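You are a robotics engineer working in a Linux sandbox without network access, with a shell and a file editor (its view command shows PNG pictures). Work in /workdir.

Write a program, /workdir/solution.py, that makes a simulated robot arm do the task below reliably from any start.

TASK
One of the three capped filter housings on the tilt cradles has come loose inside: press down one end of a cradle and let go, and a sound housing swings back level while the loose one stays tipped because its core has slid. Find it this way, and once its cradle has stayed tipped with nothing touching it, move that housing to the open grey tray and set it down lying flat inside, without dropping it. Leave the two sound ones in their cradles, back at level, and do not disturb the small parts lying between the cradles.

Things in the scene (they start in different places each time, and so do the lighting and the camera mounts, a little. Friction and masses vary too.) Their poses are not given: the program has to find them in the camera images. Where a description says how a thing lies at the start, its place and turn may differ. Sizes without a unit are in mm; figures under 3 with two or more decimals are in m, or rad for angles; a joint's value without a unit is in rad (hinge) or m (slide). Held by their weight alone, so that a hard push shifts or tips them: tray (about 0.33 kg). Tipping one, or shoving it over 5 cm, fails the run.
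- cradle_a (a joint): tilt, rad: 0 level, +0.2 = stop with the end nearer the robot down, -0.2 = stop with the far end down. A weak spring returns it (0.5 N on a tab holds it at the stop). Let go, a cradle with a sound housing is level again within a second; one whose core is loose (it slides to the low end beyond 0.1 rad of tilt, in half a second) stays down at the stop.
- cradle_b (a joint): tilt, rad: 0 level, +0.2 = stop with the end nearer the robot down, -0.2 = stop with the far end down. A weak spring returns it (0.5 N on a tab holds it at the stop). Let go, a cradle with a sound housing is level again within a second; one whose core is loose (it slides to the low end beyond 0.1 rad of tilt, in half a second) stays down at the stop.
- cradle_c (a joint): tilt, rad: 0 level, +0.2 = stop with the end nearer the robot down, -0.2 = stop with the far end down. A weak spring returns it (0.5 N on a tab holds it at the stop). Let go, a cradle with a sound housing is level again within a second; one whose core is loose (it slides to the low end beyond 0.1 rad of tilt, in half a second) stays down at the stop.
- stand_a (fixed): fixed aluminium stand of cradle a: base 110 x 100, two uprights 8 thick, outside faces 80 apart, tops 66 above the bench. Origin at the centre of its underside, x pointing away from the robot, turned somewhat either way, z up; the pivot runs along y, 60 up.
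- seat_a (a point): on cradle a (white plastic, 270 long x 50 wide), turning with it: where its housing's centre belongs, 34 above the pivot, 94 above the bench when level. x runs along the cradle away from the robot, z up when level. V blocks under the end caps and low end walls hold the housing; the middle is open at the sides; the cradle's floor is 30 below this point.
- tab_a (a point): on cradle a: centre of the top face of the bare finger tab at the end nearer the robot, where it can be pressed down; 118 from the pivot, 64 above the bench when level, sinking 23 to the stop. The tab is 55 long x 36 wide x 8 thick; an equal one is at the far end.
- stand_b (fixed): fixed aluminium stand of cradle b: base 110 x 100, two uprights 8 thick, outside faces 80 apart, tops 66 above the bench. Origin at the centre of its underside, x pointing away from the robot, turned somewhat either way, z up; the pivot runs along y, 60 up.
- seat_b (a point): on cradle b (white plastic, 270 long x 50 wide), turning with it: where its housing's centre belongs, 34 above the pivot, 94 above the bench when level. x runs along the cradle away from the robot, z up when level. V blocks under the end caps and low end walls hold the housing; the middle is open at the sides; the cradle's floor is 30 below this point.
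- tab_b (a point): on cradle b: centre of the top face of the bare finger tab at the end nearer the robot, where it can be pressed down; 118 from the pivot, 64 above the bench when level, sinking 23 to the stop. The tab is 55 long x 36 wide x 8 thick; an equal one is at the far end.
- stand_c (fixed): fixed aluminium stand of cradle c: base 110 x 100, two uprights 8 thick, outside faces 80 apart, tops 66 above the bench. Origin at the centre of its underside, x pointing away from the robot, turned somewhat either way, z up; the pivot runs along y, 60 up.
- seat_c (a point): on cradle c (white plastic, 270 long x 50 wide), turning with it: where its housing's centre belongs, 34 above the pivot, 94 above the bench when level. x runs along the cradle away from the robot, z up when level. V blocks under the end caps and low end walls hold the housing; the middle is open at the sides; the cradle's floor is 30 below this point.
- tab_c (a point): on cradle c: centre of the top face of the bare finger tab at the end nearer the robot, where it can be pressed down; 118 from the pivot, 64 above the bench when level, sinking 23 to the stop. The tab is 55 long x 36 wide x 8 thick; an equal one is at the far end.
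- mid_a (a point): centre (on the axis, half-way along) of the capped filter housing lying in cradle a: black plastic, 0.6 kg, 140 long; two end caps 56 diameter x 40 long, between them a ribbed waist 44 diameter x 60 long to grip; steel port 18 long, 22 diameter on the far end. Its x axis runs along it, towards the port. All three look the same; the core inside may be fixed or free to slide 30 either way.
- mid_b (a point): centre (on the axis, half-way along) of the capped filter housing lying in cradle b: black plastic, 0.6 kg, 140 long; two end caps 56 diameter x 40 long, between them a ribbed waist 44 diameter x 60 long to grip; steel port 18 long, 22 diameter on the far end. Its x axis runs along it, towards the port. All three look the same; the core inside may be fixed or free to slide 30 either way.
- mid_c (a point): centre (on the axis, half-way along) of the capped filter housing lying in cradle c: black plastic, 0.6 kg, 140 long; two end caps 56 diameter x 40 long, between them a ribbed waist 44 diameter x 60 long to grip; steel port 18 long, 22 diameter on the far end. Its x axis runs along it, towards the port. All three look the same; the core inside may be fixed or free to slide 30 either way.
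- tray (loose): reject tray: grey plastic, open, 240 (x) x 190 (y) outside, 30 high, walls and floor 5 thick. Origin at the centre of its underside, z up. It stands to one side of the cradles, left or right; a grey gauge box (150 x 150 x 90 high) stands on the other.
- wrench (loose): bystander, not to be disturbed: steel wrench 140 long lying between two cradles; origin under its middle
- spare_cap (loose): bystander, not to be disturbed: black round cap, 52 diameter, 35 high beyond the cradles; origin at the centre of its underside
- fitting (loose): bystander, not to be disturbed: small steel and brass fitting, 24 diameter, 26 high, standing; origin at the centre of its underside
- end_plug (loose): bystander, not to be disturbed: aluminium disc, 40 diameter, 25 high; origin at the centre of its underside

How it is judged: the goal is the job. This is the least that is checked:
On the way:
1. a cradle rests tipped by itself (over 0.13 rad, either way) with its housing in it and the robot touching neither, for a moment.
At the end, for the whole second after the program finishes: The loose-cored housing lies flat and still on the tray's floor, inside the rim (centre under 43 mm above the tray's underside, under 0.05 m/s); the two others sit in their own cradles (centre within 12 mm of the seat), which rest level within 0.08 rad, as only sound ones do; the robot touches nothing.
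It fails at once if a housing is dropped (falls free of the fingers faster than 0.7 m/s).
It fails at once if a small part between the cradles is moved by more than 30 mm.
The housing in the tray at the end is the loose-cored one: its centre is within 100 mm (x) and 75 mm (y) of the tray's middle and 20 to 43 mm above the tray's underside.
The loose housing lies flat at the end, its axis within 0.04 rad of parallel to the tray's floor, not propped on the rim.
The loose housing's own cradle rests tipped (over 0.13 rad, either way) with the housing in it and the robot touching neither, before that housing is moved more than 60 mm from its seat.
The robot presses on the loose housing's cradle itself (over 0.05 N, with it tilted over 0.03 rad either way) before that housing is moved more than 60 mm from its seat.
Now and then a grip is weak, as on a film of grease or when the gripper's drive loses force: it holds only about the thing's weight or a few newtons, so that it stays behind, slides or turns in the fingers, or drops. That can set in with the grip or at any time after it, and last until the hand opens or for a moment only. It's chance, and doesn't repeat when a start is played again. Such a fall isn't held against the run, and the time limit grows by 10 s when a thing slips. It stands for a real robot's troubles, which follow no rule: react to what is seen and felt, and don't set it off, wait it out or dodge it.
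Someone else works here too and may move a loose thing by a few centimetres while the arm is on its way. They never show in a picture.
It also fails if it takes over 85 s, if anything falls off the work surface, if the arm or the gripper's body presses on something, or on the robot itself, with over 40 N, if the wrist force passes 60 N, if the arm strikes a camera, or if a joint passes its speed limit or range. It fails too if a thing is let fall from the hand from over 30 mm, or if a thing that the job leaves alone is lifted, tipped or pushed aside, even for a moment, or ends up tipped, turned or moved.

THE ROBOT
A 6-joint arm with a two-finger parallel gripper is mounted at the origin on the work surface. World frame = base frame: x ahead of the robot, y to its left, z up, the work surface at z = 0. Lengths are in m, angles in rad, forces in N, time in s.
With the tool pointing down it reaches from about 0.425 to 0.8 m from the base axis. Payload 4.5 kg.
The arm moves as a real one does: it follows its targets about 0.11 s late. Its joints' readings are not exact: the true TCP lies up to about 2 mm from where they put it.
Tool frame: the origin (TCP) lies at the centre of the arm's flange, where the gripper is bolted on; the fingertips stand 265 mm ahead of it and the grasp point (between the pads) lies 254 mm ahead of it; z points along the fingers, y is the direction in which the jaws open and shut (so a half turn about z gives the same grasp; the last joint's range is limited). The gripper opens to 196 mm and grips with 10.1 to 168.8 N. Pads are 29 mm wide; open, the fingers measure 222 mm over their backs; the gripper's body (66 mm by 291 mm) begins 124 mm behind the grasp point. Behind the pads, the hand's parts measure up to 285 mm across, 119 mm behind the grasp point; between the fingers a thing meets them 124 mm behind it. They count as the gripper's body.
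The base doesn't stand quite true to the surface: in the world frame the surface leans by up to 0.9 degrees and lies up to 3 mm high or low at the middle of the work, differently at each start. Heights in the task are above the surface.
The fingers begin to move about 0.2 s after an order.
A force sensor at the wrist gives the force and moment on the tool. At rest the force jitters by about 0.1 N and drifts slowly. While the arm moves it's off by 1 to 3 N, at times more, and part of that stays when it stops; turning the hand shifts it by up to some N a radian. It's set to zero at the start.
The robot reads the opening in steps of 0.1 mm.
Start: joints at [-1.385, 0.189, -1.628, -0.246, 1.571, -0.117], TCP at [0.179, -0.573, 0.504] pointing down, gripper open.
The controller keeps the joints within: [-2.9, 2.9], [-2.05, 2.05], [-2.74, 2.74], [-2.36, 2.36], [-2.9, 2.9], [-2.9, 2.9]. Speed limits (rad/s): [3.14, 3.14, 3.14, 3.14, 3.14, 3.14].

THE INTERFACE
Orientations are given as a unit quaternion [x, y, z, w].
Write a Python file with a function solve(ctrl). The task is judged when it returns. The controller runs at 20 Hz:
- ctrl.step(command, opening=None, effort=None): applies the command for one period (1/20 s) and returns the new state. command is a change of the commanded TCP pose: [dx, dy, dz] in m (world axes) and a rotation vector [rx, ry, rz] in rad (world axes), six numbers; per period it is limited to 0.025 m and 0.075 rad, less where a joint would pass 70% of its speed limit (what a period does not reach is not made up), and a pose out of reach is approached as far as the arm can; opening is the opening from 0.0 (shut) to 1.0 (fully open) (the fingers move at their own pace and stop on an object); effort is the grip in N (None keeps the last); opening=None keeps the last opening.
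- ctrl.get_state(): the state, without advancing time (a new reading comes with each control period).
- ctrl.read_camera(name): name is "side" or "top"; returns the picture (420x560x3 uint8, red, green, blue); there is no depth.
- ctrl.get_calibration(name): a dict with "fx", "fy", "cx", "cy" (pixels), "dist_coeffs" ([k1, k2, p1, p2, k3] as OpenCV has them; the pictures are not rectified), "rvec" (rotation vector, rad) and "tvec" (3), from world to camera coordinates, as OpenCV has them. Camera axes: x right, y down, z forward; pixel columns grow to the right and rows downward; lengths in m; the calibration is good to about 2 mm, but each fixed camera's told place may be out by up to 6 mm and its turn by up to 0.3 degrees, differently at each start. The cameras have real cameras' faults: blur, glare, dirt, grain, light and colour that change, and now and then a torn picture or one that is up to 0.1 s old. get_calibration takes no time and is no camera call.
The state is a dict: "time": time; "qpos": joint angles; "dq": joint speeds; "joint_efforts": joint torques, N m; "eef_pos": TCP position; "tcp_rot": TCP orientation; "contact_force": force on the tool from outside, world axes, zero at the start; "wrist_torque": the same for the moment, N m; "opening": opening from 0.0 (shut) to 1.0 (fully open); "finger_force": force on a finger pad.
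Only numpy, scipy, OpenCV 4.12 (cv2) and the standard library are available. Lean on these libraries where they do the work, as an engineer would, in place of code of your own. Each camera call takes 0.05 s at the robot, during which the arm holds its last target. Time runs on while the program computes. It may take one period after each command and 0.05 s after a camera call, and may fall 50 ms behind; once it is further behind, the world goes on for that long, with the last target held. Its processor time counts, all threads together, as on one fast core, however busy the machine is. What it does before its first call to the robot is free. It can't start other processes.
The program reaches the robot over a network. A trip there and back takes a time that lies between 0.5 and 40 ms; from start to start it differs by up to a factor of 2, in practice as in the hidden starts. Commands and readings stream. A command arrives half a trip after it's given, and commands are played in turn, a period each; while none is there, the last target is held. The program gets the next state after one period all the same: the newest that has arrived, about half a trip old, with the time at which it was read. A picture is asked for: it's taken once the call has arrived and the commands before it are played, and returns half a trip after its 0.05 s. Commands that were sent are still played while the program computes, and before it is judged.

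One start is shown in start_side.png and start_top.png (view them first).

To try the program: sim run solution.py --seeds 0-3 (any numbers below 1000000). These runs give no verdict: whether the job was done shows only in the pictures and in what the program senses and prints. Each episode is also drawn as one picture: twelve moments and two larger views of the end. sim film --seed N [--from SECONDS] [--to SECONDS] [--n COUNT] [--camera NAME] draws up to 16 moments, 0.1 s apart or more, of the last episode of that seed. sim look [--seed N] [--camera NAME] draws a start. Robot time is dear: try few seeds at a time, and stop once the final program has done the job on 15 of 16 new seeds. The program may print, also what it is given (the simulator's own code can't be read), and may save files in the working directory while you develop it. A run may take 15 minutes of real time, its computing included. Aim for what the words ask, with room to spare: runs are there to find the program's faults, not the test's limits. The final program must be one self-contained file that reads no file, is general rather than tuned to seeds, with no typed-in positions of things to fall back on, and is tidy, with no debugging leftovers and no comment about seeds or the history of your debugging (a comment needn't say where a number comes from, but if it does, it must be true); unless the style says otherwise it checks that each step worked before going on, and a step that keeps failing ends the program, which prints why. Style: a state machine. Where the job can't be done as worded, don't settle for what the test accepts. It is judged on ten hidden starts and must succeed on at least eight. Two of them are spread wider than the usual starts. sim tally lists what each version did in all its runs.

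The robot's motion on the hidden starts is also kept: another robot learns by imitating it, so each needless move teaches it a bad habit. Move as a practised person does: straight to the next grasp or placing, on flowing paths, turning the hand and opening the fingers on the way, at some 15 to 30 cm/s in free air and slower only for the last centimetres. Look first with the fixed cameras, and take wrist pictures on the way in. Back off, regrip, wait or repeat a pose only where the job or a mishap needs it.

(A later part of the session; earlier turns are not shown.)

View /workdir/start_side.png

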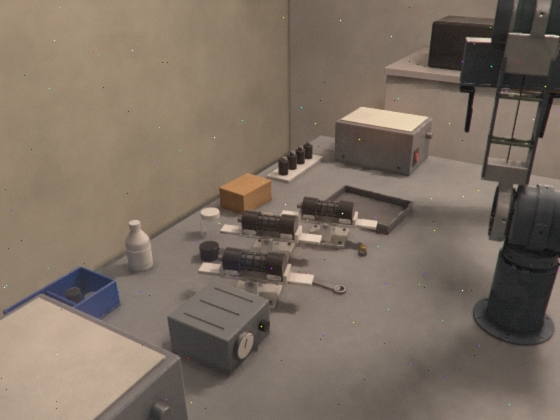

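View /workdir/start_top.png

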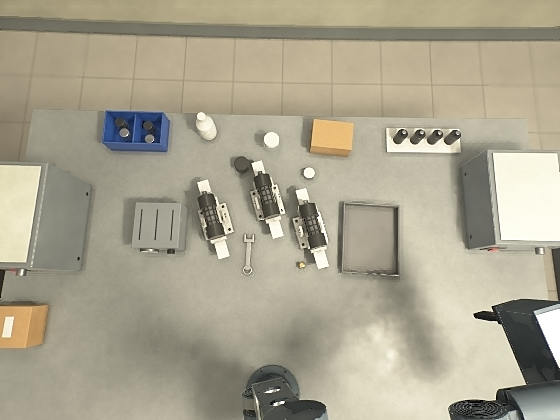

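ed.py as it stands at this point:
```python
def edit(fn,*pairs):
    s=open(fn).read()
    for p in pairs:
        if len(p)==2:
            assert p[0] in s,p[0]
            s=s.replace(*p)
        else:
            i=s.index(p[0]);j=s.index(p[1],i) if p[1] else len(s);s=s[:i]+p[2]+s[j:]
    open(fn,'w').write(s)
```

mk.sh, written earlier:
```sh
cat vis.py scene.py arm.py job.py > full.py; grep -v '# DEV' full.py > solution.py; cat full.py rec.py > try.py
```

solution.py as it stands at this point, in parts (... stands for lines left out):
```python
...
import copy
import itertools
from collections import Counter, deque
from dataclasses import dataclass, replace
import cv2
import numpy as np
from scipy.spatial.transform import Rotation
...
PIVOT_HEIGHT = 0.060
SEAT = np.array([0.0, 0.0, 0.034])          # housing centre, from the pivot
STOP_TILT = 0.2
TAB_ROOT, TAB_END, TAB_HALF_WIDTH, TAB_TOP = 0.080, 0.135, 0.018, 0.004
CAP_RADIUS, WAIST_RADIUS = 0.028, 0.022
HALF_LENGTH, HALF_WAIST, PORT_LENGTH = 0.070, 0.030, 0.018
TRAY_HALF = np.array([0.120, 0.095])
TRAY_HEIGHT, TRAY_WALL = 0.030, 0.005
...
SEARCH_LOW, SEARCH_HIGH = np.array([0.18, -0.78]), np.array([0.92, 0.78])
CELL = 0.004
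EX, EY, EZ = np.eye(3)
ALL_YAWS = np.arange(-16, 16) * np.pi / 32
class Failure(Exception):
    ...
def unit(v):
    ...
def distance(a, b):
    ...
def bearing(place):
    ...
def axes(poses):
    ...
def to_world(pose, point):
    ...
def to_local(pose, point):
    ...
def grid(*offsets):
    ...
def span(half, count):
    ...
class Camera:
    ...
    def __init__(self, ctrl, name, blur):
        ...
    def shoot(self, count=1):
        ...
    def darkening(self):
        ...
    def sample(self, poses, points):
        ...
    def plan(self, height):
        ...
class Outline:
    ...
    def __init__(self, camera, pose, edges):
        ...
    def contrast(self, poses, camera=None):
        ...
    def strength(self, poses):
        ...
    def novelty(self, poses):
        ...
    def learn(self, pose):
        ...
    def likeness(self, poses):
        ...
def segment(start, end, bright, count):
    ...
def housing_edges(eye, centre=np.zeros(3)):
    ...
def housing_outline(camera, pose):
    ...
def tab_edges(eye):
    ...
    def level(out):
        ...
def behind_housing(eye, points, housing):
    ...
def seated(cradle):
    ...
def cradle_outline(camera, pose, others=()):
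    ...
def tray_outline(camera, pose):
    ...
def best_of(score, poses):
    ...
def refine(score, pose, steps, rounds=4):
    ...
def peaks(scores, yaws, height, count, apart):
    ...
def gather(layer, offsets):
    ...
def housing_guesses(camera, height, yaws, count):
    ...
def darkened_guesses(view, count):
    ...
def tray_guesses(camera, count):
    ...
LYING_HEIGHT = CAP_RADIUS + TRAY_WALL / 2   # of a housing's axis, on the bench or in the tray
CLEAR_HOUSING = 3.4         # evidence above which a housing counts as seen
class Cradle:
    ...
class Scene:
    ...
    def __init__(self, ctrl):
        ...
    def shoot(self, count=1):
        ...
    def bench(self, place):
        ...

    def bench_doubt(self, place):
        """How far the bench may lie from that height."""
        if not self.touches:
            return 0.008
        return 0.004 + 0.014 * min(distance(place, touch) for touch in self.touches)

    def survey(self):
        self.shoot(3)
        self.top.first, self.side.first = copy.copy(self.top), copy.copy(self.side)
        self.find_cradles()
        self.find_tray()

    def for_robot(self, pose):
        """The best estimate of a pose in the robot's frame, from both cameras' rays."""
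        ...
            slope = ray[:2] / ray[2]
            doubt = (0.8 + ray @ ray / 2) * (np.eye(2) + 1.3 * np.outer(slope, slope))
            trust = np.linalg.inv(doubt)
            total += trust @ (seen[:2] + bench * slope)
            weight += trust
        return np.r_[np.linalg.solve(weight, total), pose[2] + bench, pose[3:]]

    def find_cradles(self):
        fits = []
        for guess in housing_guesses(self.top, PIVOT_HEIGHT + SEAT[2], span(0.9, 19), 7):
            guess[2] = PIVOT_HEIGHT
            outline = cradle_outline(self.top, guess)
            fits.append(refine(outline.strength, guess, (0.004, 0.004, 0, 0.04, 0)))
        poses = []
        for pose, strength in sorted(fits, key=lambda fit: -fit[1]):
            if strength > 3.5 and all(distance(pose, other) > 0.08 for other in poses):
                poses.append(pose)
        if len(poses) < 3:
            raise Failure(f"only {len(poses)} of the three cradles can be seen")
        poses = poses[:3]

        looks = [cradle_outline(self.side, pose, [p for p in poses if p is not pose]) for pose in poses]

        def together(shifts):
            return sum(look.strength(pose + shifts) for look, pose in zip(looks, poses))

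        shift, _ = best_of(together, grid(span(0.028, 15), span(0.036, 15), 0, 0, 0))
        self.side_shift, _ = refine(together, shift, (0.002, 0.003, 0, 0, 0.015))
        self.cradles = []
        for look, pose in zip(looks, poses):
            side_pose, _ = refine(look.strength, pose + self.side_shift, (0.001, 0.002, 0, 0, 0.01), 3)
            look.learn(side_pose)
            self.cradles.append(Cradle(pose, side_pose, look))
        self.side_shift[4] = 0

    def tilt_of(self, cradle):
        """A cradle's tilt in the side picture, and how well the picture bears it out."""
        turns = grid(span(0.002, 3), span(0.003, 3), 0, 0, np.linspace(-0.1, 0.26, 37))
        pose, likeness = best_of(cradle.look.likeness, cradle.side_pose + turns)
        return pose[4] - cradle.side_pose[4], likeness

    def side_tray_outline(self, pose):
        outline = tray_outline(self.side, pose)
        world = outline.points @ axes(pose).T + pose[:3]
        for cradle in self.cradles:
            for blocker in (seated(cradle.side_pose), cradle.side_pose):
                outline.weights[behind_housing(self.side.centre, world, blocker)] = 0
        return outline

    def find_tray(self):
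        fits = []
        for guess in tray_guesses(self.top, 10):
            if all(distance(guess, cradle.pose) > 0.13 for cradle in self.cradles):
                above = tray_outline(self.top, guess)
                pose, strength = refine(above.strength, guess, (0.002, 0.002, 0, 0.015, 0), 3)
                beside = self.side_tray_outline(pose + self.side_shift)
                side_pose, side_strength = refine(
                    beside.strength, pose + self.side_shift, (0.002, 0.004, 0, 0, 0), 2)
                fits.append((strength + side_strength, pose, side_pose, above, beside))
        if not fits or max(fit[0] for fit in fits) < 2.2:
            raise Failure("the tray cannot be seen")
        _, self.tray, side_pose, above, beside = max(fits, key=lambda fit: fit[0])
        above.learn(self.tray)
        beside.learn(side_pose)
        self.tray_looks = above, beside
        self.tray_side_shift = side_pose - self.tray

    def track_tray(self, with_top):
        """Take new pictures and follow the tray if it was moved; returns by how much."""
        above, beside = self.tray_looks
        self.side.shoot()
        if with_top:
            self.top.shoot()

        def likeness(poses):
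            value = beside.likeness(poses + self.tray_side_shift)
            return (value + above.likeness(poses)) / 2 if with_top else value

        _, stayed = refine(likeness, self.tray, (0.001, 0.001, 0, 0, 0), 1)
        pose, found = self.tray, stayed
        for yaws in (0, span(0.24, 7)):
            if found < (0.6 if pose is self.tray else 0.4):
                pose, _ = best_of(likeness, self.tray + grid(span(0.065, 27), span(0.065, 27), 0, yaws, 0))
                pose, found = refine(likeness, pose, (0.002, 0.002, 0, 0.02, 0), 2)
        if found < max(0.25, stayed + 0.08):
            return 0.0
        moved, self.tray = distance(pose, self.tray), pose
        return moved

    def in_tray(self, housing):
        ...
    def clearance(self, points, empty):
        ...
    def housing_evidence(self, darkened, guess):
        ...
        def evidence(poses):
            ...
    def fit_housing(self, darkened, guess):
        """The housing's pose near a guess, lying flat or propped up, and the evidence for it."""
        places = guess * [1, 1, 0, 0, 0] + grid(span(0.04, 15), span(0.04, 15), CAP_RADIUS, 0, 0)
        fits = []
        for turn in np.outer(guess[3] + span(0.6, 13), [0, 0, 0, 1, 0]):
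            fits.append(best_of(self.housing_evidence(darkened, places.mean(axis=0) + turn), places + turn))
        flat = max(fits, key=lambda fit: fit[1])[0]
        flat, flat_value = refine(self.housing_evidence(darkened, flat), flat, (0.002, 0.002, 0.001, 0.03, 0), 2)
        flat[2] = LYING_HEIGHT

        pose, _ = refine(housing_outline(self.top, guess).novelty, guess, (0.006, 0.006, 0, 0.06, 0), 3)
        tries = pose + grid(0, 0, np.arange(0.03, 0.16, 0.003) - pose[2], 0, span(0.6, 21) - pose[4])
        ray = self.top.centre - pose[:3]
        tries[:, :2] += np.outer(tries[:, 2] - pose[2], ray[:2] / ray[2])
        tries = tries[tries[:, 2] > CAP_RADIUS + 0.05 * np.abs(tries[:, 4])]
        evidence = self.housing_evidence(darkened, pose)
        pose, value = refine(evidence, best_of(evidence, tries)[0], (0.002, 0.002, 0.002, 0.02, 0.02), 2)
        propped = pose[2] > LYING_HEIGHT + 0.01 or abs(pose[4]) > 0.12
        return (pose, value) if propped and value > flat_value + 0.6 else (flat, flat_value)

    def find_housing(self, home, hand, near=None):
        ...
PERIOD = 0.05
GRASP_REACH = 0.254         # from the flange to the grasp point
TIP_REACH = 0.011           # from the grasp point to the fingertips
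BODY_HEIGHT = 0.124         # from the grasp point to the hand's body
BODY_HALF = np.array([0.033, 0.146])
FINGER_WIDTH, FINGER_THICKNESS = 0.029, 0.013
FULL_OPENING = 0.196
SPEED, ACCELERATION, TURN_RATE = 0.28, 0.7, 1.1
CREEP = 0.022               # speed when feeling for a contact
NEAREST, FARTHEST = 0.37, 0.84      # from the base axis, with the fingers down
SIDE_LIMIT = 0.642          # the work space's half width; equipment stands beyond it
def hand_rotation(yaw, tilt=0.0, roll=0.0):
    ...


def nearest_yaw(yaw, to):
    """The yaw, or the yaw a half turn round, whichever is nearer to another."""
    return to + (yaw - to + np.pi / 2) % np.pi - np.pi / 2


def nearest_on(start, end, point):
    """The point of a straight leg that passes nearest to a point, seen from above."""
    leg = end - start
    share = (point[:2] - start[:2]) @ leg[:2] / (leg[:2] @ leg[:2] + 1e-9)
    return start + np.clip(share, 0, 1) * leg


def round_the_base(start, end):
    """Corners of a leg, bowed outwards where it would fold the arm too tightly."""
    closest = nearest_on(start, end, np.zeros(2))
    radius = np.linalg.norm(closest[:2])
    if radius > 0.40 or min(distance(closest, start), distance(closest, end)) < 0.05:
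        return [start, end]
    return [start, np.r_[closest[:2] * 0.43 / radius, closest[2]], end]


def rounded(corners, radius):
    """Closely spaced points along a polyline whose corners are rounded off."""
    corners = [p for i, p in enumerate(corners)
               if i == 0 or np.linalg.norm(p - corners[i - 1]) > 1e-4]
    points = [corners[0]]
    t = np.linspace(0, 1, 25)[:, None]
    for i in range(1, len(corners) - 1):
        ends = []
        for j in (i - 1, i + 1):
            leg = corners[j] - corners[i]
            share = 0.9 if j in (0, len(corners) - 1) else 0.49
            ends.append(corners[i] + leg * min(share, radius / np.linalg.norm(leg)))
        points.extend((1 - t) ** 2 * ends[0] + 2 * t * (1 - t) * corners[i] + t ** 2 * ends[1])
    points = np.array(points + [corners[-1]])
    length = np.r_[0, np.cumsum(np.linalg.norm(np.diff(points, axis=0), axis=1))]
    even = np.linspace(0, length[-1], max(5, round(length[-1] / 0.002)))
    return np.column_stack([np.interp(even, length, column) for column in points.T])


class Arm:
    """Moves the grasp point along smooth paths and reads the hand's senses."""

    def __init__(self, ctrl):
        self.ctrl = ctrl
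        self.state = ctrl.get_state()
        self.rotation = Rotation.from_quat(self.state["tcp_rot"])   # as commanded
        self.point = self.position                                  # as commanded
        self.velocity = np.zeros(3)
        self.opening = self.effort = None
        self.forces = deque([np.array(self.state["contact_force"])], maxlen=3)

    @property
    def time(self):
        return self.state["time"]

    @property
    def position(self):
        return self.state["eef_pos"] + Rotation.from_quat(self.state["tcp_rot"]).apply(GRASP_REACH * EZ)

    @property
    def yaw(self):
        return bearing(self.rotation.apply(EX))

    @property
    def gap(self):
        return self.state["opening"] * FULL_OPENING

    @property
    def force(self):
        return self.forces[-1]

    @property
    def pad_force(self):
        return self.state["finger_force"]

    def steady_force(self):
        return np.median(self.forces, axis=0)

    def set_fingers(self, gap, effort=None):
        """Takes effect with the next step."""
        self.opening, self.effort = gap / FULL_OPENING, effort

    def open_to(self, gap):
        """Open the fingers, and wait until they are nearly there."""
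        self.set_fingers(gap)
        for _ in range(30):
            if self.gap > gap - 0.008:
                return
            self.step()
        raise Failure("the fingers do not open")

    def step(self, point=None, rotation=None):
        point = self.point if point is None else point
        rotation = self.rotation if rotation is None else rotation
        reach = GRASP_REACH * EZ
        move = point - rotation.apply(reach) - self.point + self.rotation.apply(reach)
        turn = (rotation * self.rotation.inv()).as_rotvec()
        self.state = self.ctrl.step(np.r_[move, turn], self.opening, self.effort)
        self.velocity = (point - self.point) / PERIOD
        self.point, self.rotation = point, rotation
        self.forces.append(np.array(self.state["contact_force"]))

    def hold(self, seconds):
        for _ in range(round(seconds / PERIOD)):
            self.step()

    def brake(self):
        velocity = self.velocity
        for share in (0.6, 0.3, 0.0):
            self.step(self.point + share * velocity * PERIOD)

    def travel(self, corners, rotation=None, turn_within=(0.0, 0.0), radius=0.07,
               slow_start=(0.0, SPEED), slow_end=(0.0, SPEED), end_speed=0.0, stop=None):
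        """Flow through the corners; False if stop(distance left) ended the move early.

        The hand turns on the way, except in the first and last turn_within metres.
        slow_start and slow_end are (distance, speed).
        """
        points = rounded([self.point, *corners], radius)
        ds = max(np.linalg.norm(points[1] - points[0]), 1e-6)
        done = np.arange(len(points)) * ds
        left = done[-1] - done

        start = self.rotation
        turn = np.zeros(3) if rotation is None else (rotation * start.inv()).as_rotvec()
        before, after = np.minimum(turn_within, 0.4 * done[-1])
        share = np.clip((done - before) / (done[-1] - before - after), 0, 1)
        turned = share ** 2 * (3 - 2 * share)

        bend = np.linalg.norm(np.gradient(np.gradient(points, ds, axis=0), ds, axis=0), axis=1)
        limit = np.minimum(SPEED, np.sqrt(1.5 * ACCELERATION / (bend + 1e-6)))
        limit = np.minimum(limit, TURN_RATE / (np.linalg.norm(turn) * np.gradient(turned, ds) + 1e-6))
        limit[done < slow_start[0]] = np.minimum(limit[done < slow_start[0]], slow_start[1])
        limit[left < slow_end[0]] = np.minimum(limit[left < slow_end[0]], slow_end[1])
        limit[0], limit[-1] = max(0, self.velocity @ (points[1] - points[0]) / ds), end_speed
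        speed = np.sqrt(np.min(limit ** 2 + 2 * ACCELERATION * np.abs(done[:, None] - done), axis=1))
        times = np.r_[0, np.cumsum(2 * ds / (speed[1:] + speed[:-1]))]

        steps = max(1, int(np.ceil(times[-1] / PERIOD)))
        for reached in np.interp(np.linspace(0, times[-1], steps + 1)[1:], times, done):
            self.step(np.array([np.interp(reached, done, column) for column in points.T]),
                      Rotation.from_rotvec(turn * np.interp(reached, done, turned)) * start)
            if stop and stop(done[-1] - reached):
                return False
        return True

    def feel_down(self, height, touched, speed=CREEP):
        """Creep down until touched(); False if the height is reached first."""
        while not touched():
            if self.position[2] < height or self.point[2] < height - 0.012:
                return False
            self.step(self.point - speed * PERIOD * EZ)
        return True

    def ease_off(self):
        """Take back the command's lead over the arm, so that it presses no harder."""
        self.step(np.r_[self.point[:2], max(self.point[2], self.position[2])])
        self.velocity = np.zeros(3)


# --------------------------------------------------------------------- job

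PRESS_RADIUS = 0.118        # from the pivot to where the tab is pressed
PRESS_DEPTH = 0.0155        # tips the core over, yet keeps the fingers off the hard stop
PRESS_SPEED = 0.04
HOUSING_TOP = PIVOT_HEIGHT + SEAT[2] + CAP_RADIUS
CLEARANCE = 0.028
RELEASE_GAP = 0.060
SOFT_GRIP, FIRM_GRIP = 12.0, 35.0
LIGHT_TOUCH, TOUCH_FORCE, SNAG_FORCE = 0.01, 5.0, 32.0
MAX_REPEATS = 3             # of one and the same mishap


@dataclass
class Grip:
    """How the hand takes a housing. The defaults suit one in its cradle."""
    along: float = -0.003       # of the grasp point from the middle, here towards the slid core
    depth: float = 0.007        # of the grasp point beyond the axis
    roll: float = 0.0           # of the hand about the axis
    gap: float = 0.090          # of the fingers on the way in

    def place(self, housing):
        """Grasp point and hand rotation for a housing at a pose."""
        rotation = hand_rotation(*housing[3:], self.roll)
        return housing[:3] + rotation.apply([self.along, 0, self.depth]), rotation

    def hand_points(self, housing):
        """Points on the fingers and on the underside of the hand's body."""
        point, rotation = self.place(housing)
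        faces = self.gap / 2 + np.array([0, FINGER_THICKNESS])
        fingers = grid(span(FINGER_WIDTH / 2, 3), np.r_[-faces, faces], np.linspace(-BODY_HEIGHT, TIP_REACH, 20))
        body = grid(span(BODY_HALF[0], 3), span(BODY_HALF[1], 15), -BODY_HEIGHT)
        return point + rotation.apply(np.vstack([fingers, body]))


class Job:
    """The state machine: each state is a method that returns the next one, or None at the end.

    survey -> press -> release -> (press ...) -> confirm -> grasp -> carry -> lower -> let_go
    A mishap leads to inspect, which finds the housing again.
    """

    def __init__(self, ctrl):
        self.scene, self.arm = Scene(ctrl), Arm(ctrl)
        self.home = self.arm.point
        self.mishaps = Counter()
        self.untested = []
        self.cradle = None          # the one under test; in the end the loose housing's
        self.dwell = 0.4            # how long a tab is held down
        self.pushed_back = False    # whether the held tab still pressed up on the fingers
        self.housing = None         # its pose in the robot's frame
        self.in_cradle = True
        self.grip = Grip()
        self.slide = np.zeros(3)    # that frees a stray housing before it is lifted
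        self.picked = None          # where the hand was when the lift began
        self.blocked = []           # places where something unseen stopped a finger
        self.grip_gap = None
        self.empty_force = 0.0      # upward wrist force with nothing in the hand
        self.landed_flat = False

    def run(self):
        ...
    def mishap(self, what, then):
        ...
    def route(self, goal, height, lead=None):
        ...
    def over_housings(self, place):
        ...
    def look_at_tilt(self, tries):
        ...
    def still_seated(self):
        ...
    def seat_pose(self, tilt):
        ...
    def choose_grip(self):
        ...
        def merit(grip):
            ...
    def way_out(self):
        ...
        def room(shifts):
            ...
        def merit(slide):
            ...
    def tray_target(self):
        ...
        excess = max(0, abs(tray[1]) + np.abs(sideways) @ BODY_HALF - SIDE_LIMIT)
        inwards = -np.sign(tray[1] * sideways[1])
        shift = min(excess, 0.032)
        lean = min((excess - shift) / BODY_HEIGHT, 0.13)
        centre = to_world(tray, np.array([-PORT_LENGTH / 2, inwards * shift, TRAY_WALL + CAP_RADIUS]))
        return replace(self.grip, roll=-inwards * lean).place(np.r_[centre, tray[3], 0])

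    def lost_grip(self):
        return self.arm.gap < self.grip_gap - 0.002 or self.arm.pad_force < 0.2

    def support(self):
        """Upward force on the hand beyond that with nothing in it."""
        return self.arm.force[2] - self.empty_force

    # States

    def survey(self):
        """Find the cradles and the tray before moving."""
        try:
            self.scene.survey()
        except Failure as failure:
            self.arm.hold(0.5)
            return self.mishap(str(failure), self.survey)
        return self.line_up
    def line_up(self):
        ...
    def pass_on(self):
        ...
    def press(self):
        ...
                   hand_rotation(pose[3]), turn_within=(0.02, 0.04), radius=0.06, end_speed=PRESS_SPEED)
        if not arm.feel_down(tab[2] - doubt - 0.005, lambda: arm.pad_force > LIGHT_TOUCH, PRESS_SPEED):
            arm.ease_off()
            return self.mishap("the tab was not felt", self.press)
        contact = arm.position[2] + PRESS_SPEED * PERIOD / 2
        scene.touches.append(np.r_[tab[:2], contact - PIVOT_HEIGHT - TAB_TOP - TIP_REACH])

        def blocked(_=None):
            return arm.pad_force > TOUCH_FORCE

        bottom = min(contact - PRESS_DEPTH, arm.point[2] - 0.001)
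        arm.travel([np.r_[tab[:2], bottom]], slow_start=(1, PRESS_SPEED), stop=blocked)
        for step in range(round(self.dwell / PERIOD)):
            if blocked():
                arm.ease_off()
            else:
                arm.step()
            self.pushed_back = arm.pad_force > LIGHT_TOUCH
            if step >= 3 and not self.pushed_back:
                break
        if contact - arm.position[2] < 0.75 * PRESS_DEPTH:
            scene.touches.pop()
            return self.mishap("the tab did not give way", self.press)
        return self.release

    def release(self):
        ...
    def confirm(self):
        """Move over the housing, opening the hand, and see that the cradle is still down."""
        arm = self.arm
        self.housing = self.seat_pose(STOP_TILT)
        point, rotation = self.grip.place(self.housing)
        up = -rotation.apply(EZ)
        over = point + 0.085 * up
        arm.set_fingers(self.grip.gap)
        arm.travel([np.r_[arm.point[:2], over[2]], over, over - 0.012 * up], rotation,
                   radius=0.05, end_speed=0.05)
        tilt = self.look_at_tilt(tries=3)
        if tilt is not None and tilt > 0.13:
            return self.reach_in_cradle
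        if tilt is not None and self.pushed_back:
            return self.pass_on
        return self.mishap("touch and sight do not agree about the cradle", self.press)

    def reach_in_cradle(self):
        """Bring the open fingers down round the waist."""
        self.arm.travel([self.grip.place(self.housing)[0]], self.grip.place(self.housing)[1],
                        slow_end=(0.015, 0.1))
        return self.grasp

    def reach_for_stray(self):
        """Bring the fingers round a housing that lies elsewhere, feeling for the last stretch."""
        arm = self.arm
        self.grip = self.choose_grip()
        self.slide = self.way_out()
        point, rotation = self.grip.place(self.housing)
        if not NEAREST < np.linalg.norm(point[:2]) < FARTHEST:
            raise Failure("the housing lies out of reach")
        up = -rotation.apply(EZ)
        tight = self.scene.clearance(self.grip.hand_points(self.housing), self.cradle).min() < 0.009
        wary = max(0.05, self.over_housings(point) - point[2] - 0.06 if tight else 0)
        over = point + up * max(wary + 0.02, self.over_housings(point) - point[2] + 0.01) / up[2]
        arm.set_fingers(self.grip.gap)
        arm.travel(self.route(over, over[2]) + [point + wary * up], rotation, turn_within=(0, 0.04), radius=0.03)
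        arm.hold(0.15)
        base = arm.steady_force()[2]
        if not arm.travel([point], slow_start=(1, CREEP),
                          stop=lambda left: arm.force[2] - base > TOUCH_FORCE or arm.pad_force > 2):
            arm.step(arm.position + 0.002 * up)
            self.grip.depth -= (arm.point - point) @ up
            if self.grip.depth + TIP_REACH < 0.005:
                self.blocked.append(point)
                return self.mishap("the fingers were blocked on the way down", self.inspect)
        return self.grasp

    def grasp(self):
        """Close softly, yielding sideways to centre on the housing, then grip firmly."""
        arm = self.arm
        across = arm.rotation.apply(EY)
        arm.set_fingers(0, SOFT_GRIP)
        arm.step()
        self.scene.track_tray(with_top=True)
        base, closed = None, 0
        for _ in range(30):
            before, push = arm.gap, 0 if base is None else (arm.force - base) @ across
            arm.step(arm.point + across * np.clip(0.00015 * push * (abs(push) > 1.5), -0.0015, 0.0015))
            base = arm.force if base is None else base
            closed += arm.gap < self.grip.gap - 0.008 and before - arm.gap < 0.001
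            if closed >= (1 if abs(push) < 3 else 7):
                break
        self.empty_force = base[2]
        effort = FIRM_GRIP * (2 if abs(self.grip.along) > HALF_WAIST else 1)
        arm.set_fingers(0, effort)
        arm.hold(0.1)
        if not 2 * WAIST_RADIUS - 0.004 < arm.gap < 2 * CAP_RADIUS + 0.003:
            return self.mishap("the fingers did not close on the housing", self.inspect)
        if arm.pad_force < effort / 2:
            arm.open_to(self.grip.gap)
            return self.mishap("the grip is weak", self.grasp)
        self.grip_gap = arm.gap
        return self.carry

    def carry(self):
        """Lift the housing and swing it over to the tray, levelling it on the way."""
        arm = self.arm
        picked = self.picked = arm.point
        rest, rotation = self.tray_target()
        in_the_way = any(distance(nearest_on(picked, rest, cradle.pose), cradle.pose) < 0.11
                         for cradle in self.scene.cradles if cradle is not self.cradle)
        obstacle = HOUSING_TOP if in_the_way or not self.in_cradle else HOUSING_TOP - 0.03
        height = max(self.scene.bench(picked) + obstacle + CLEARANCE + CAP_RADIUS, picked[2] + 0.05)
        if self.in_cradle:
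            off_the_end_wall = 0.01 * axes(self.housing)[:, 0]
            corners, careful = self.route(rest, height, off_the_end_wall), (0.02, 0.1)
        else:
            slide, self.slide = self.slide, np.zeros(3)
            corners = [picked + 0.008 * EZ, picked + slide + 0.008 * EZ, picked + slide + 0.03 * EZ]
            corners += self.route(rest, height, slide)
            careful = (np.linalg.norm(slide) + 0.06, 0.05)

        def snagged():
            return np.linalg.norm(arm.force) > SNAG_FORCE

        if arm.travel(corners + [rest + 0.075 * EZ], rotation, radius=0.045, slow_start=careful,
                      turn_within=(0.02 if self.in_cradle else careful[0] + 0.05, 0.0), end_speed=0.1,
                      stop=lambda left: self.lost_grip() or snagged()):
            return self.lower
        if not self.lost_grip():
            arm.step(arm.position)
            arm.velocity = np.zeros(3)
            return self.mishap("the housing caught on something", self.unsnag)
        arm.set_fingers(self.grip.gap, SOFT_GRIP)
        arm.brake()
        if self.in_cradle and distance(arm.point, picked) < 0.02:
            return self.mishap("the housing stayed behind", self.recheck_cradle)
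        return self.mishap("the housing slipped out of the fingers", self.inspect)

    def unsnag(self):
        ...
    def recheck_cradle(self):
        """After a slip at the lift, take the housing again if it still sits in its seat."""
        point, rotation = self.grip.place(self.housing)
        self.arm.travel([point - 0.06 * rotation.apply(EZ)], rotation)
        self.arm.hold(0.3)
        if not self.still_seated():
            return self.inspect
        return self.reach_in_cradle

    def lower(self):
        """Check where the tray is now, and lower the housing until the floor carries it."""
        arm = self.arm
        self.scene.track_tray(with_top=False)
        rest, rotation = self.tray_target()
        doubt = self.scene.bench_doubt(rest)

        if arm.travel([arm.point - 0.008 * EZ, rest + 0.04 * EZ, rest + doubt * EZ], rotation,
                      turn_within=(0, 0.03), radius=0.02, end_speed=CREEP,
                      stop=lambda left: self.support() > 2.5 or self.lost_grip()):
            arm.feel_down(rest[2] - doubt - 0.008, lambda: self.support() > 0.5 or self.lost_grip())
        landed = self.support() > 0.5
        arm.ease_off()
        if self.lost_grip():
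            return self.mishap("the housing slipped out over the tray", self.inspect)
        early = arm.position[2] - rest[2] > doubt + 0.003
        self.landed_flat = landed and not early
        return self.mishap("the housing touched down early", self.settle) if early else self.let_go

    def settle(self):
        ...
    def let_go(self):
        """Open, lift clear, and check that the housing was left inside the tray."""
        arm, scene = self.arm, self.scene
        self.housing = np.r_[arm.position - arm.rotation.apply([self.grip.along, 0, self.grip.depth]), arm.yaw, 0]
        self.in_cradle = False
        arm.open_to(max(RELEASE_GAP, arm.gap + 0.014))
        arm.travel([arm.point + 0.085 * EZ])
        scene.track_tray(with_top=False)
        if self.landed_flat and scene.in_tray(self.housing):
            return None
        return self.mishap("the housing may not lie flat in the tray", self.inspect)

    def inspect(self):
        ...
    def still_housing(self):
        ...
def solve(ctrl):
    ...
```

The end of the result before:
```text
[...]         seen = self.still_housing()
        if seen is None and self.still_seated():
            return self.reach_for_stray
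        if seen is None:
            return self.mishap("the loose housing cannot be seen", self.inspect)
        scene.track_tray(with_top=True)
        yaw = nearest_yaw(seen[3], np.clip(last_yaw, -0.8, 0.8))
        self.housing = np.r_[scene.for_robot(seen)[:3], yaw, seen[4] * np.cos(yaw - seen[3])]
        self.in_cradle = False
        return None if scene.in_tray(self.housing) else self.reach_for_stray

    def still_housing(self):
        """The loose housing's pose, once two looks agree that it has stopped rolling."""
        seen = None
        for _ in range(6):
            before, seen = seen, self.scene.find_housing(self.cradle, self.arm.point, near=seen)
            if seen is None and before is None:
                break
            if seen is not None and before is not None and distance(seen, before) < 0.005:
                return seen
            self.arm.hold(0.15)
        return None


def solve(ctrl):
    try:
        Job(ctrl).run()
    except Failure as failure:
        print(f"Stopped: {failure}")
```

```bash
cd /workdir; python3 - <<'E'
from ed import edit
edit('job.py',
("        in_the_way = any(","        obstacle =",'''        in_the_way = any((cradle.pose[:2] - picked[:2]) @ unit(rest[:2] - picked[:2]) > -0.05
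                         for cradle in self.scene.cradles if cradle is not self.cradle)
'''),
("lambda left:","lambda:"),("def blocked(_=None):","def blocked():"),
('''        if tilt is not None and tilt > 0.13:
            return self.reach_in_cradle
        if tilt is not None and self.pushed_back:
''','''        stayed_down = not self.pushed_back if tilt is None else tilt > 0.13   # unseen, touch decides
        if stayed_down:
            return self.reach_in_cradle
        if self.pushed_back:
'''),
('''        self.arm.travel([self.grip.place(self.housing)[0]], self.grip.place(self.housing)[1],
                        slow_end=(0.015, 0.1))
''','''        point, rotation = self.grip.place(self.housing)
        self.arm.travel([point], rotation, slow_end=(0.015, 0.1))
'''),
("        base, closed = None, 0\n","        self.empty_force",'''        arm.step()
        base, closed = arm.force, 0
        for _ in range(30):
            before, push = arm.gap, (arm.force - base) @ across
            give = np.clip(0.00015 * push, -0.0015, 0.0015) if abs(push) > 1.5 else 0
            arm.step(arm.point + give * across)
            closed += arm.gap < self.grip.gap - 0.008 and before - arm.gap < 0.001
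            if closed >= (1 if abs(push) < 3 else 7):
                break
'''),
("    survey -> press","    \"\"\"\n",'''    survey -> line_up -> press -> release -> (pass_on -> press ...) -> confirm
           -> reach_in_cradle -> grasp -> carry -> lower -> let_go
    Mishaps lead through recheck_cradle, unsnag, settle or inspect and reach_for_stray.
'''),
("        fingers = grid(span(FINGER_WIDTH / 2, 3), np.r_[-faces, faces], np.linspace","        fingers = grid(span(FINGER_WIDTH / 2, 3), np.r_[-faces, faces],\n                       np.linspace"),
("rotation, turn_within=(0, 0.04), radius=0.03)","rotation,\n                   turn_within=(0, 0.04), radius=0.03)"),
("        self.housing = np.r_[arm.position - arm.rotation.apply([self.grip.along, 0, self.grip.depth]), arm.yaw, 0]\n","        centre = arm.position - arm.rotation.apply([self.grip.along, 0, self.grip.depth])\n        self.housing = np.r_[centre, arm.yaw, 0]\n"),
('''        if not self.still_seated():
            return self.inspect
        return self.reach_in_cradle
''','''        return self.reach_in_cradle if self.still_seated() else self.inspect
'''),
("doubt = self.scene.bench_doubt(rest)\n\n","doubt = self.scene.bench_doubt(rest)\n"),
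("    def lost_grip(self):\n",'    def lost_grip(self):\n        """Whether the housing has left the pads, or is sliding off their tips."""\n'),
("            if step >= 3 and not self.pushed_back:\n","            if step >= 3 and not self.pushed_back:      # the tab has sunk away by itself\n"),
)
edit('arm.py',("False if stop(distance left) ended","False if stop() ended"),("stop(done[-1] - reached)","stop()"),
("def nearest_on","def rounded",'''def round_the_base(start, end):
    """Corners of a leg, bowed outwards where it would fold the arm too tightly."""
    leg = end - start
    closest = start + leg * np.clip(-start[:2] @ leg[:2] / (leg[:2] @ leg[:2] + 1e-9), 0, 1)
    radius = np.linalg.norm(closest[:2])
    if radius > 0.40 or min(distance(closest, start), distance(closest, end)) < 0.05:
        return [start, end]
    return [start, np.r_[closest[:2] * 0.43 / radius, closest[2]], end]


'''),("    def step(self, point=None, rotation=None):\n",'    def step(self, point=None, rotation=None):\n        """Command a new grasp point and hand rotation for one period."""\n'))
edit('scene.py',("; returns by how much.","."),('''        if found < max(0.25, stayed + 0.08):
            return 0.0
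        moved, self.tray = distance(pose, self.tray), pose
        return moved
''','''        if found > max(0.25, stayed + 0.08):
            self.tray = pose
'''),
("        flat, flat_value = refine(self.housing_evidence(darkened, flat), flat, (","        flat, flat_value = refine(self.housing_evidence(darkened, flat), flat,\n                                  ("),
("    def find_cradles(self):\n",'    def find_cradles(self):\n        """Locate the three cradles from above, and learn how each looks from the side."""\n'),
("    def find_tray(self):\n",'    def find_tray(self):\n        """Locate the tray where both pictures agree best, and learn how it looks."""\n'),
("    def side_tray_outline(self, pose):\n",'    def side_tray_outline(self, pose):\n        """The tray\'s outline from the side, less what the cradles hide."""\n'),
("    def survey(self):\n",'    def survey(self):\n        """Take the first pictures and find everything in them."""\n'))
E
sh mk.sh; awk 'length>112{print FILENAME":"FNR}' solution.py; grep -n "print(" solution.py; sed -n 1,45p solution.py; sim run solution.py --seeds 100-107 | grep -v drawn
cat > ends.py <<'E'
import cv2,numpy as np,glob,sys,os
L=[]
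for s in sys.argv[1:]:
    im=cv2.imread(max(glob.glob(f'pics/film_*_{s}.png'),key=os.path.getmtime))[675:]
    im=np.hstack([im[110:330,60:560],im[150:450,680:1120].copy()[::1][:,:]if 0 else cv2.resize(im[130:450,690:1110],(289,220))]);cv2.putText(im,s,(5,20),0,.7,(0,0,255),2);L.append(im)
cv2.imwrite('t.png',cv2.resize(np.vstack([np.hstack(L[i:i+2]) for i in range(0,len(L),2)]),None,fx=1.3,fy=1.3,interpolation=cv2.INTER_CUBIC))
E
python3 ends.py $(seq 100 107)
```

View /workdir/t.png

```text
833:        print(f"{self.arm.time:.1f} s: {what}")
1210:        print(f"Stopped: {failure}")
"""Find the filter housing with the loose core and lay it in the reject tray.

The two fixed cameras locate the cradles and the tray by matching 3-D outlines.
A state machine then presses the cradles down in turn, watches whether each comes
back, and carries the housing of the one that stays tipped to the tray.

A pose is (x, y, z, yaw, tilt); a positive tilt lowers the thing's -x end.
"""
import copy
import itertools
from collections import Counter, deque
from dataclasses import dataclass, replace

import cv2
import numpy as np
from scipy.spatial.transform import Rotation

cv2.setNumThreads(1)

# Geometry of the things (m, rad).
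PIVOT_HEIGHT = 0.060
SEAT = np.array([0.0, 0.0, 0.034])          # housing centre, from the pivot
STOP_TILT = 0.2
TAB_ROOT, TAB_END, TAB_HALF_WIDTH, TAB_TOP = 0.080, 0.135, 0.018, 0.004
CAP_RADIUS, WAIST_RADIUS = 0.028, 0.022
HALF_LENGTH, HALF_WAIST, PORT_LENGTH = 0.070, 0.030, 0.018
TRAY_HALF = np.array([0.120, 0.095])
TRAY_HEIGHT, TRAY_WALL = 0.030, 0.005

# The part of the bench that is searched, and the cell size of its map.
SEARCH_LOW, SEARCH_HIGH = np.array([0.18, -0.78]), np.array([0.92, 0.78])
CELL = 0.004

EX, EY, EZ = np.eye(3)
ALL_YAWS = np.arange(-16, 16) * np.pi / 32


class Failure(Exception):
    """A step that cannot be completed; the text says why."""


def unit(v):
    return v / np.linalg.norm(v, axis=-1, keepdims=True)


seed 100: ran (13.53 s, 0.23 s of it while the program computed)
  peaks (forces smoothed over 0.04 s; joint_speed as a share of its limit): {'wrist_N': 21.18, 'joint_speed': 0.33}
seed 101: ran (11.02 s, 0.17 s of it while the program computed)
  peaks (forces smoothed over 0.04 s; joint_speed as a share of its limit): {'wrist_N': 18.92, 'joint_speed': 0.29}
seed 102: ran (19.66 s, 0.06 s of it while the program computed)
  peaks (forces smoothed over 0.04 s; joint_speed as a share of its limit): {'wrist_N': 11.39, 'joint_speed': 0.32}; upsets: ['tray was moved 26 mm at 2.9 s']
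seed 103: ran (11.29 s, 0.15 s of it while the program computed)
  peaks (forces smoothed over 0.04 s; joint_speed as a share of its limit): {'wrist_N': 24.91, 'joint_speed': 0.31}; upsets: ['tray was moved 18 mm at 2.9 s']
seed 104: ran (15.33 s, 0.12 s of it while the program computed)
  peaks (forces smoothed over 0.04 s; joint_speed as a share of its limit): {'wrist_N': 11.34, 'joint_speed': 0.36}
seed 105: ran (17.86 s, 0.11 s of it while the program computed)
  peaks (forces smoothed over 0.04 s; joint_speed as a share of its limit): {'wrist_N': 11.63, 'joint_speed': 0.38}; upsets: ['tray was moved 29 mm at 13.6 s']
seed 106: ran (13.3 s, 0.06 s of it while the program computed)
  peaks (forces smoothed over 0.04 s; joint_speed as a share of its limit): {'wrist_N': 20.37, 'joint_speed': 0.31}
seed 107: ran (11.17 s, 0.13 s of it while the program computed)
  peaks (forces smoothed over 0.04 s; joint_speed as a share of its limit): {'wrist_N': 19.09, 'joint_speed': 0.27}
8 run
```

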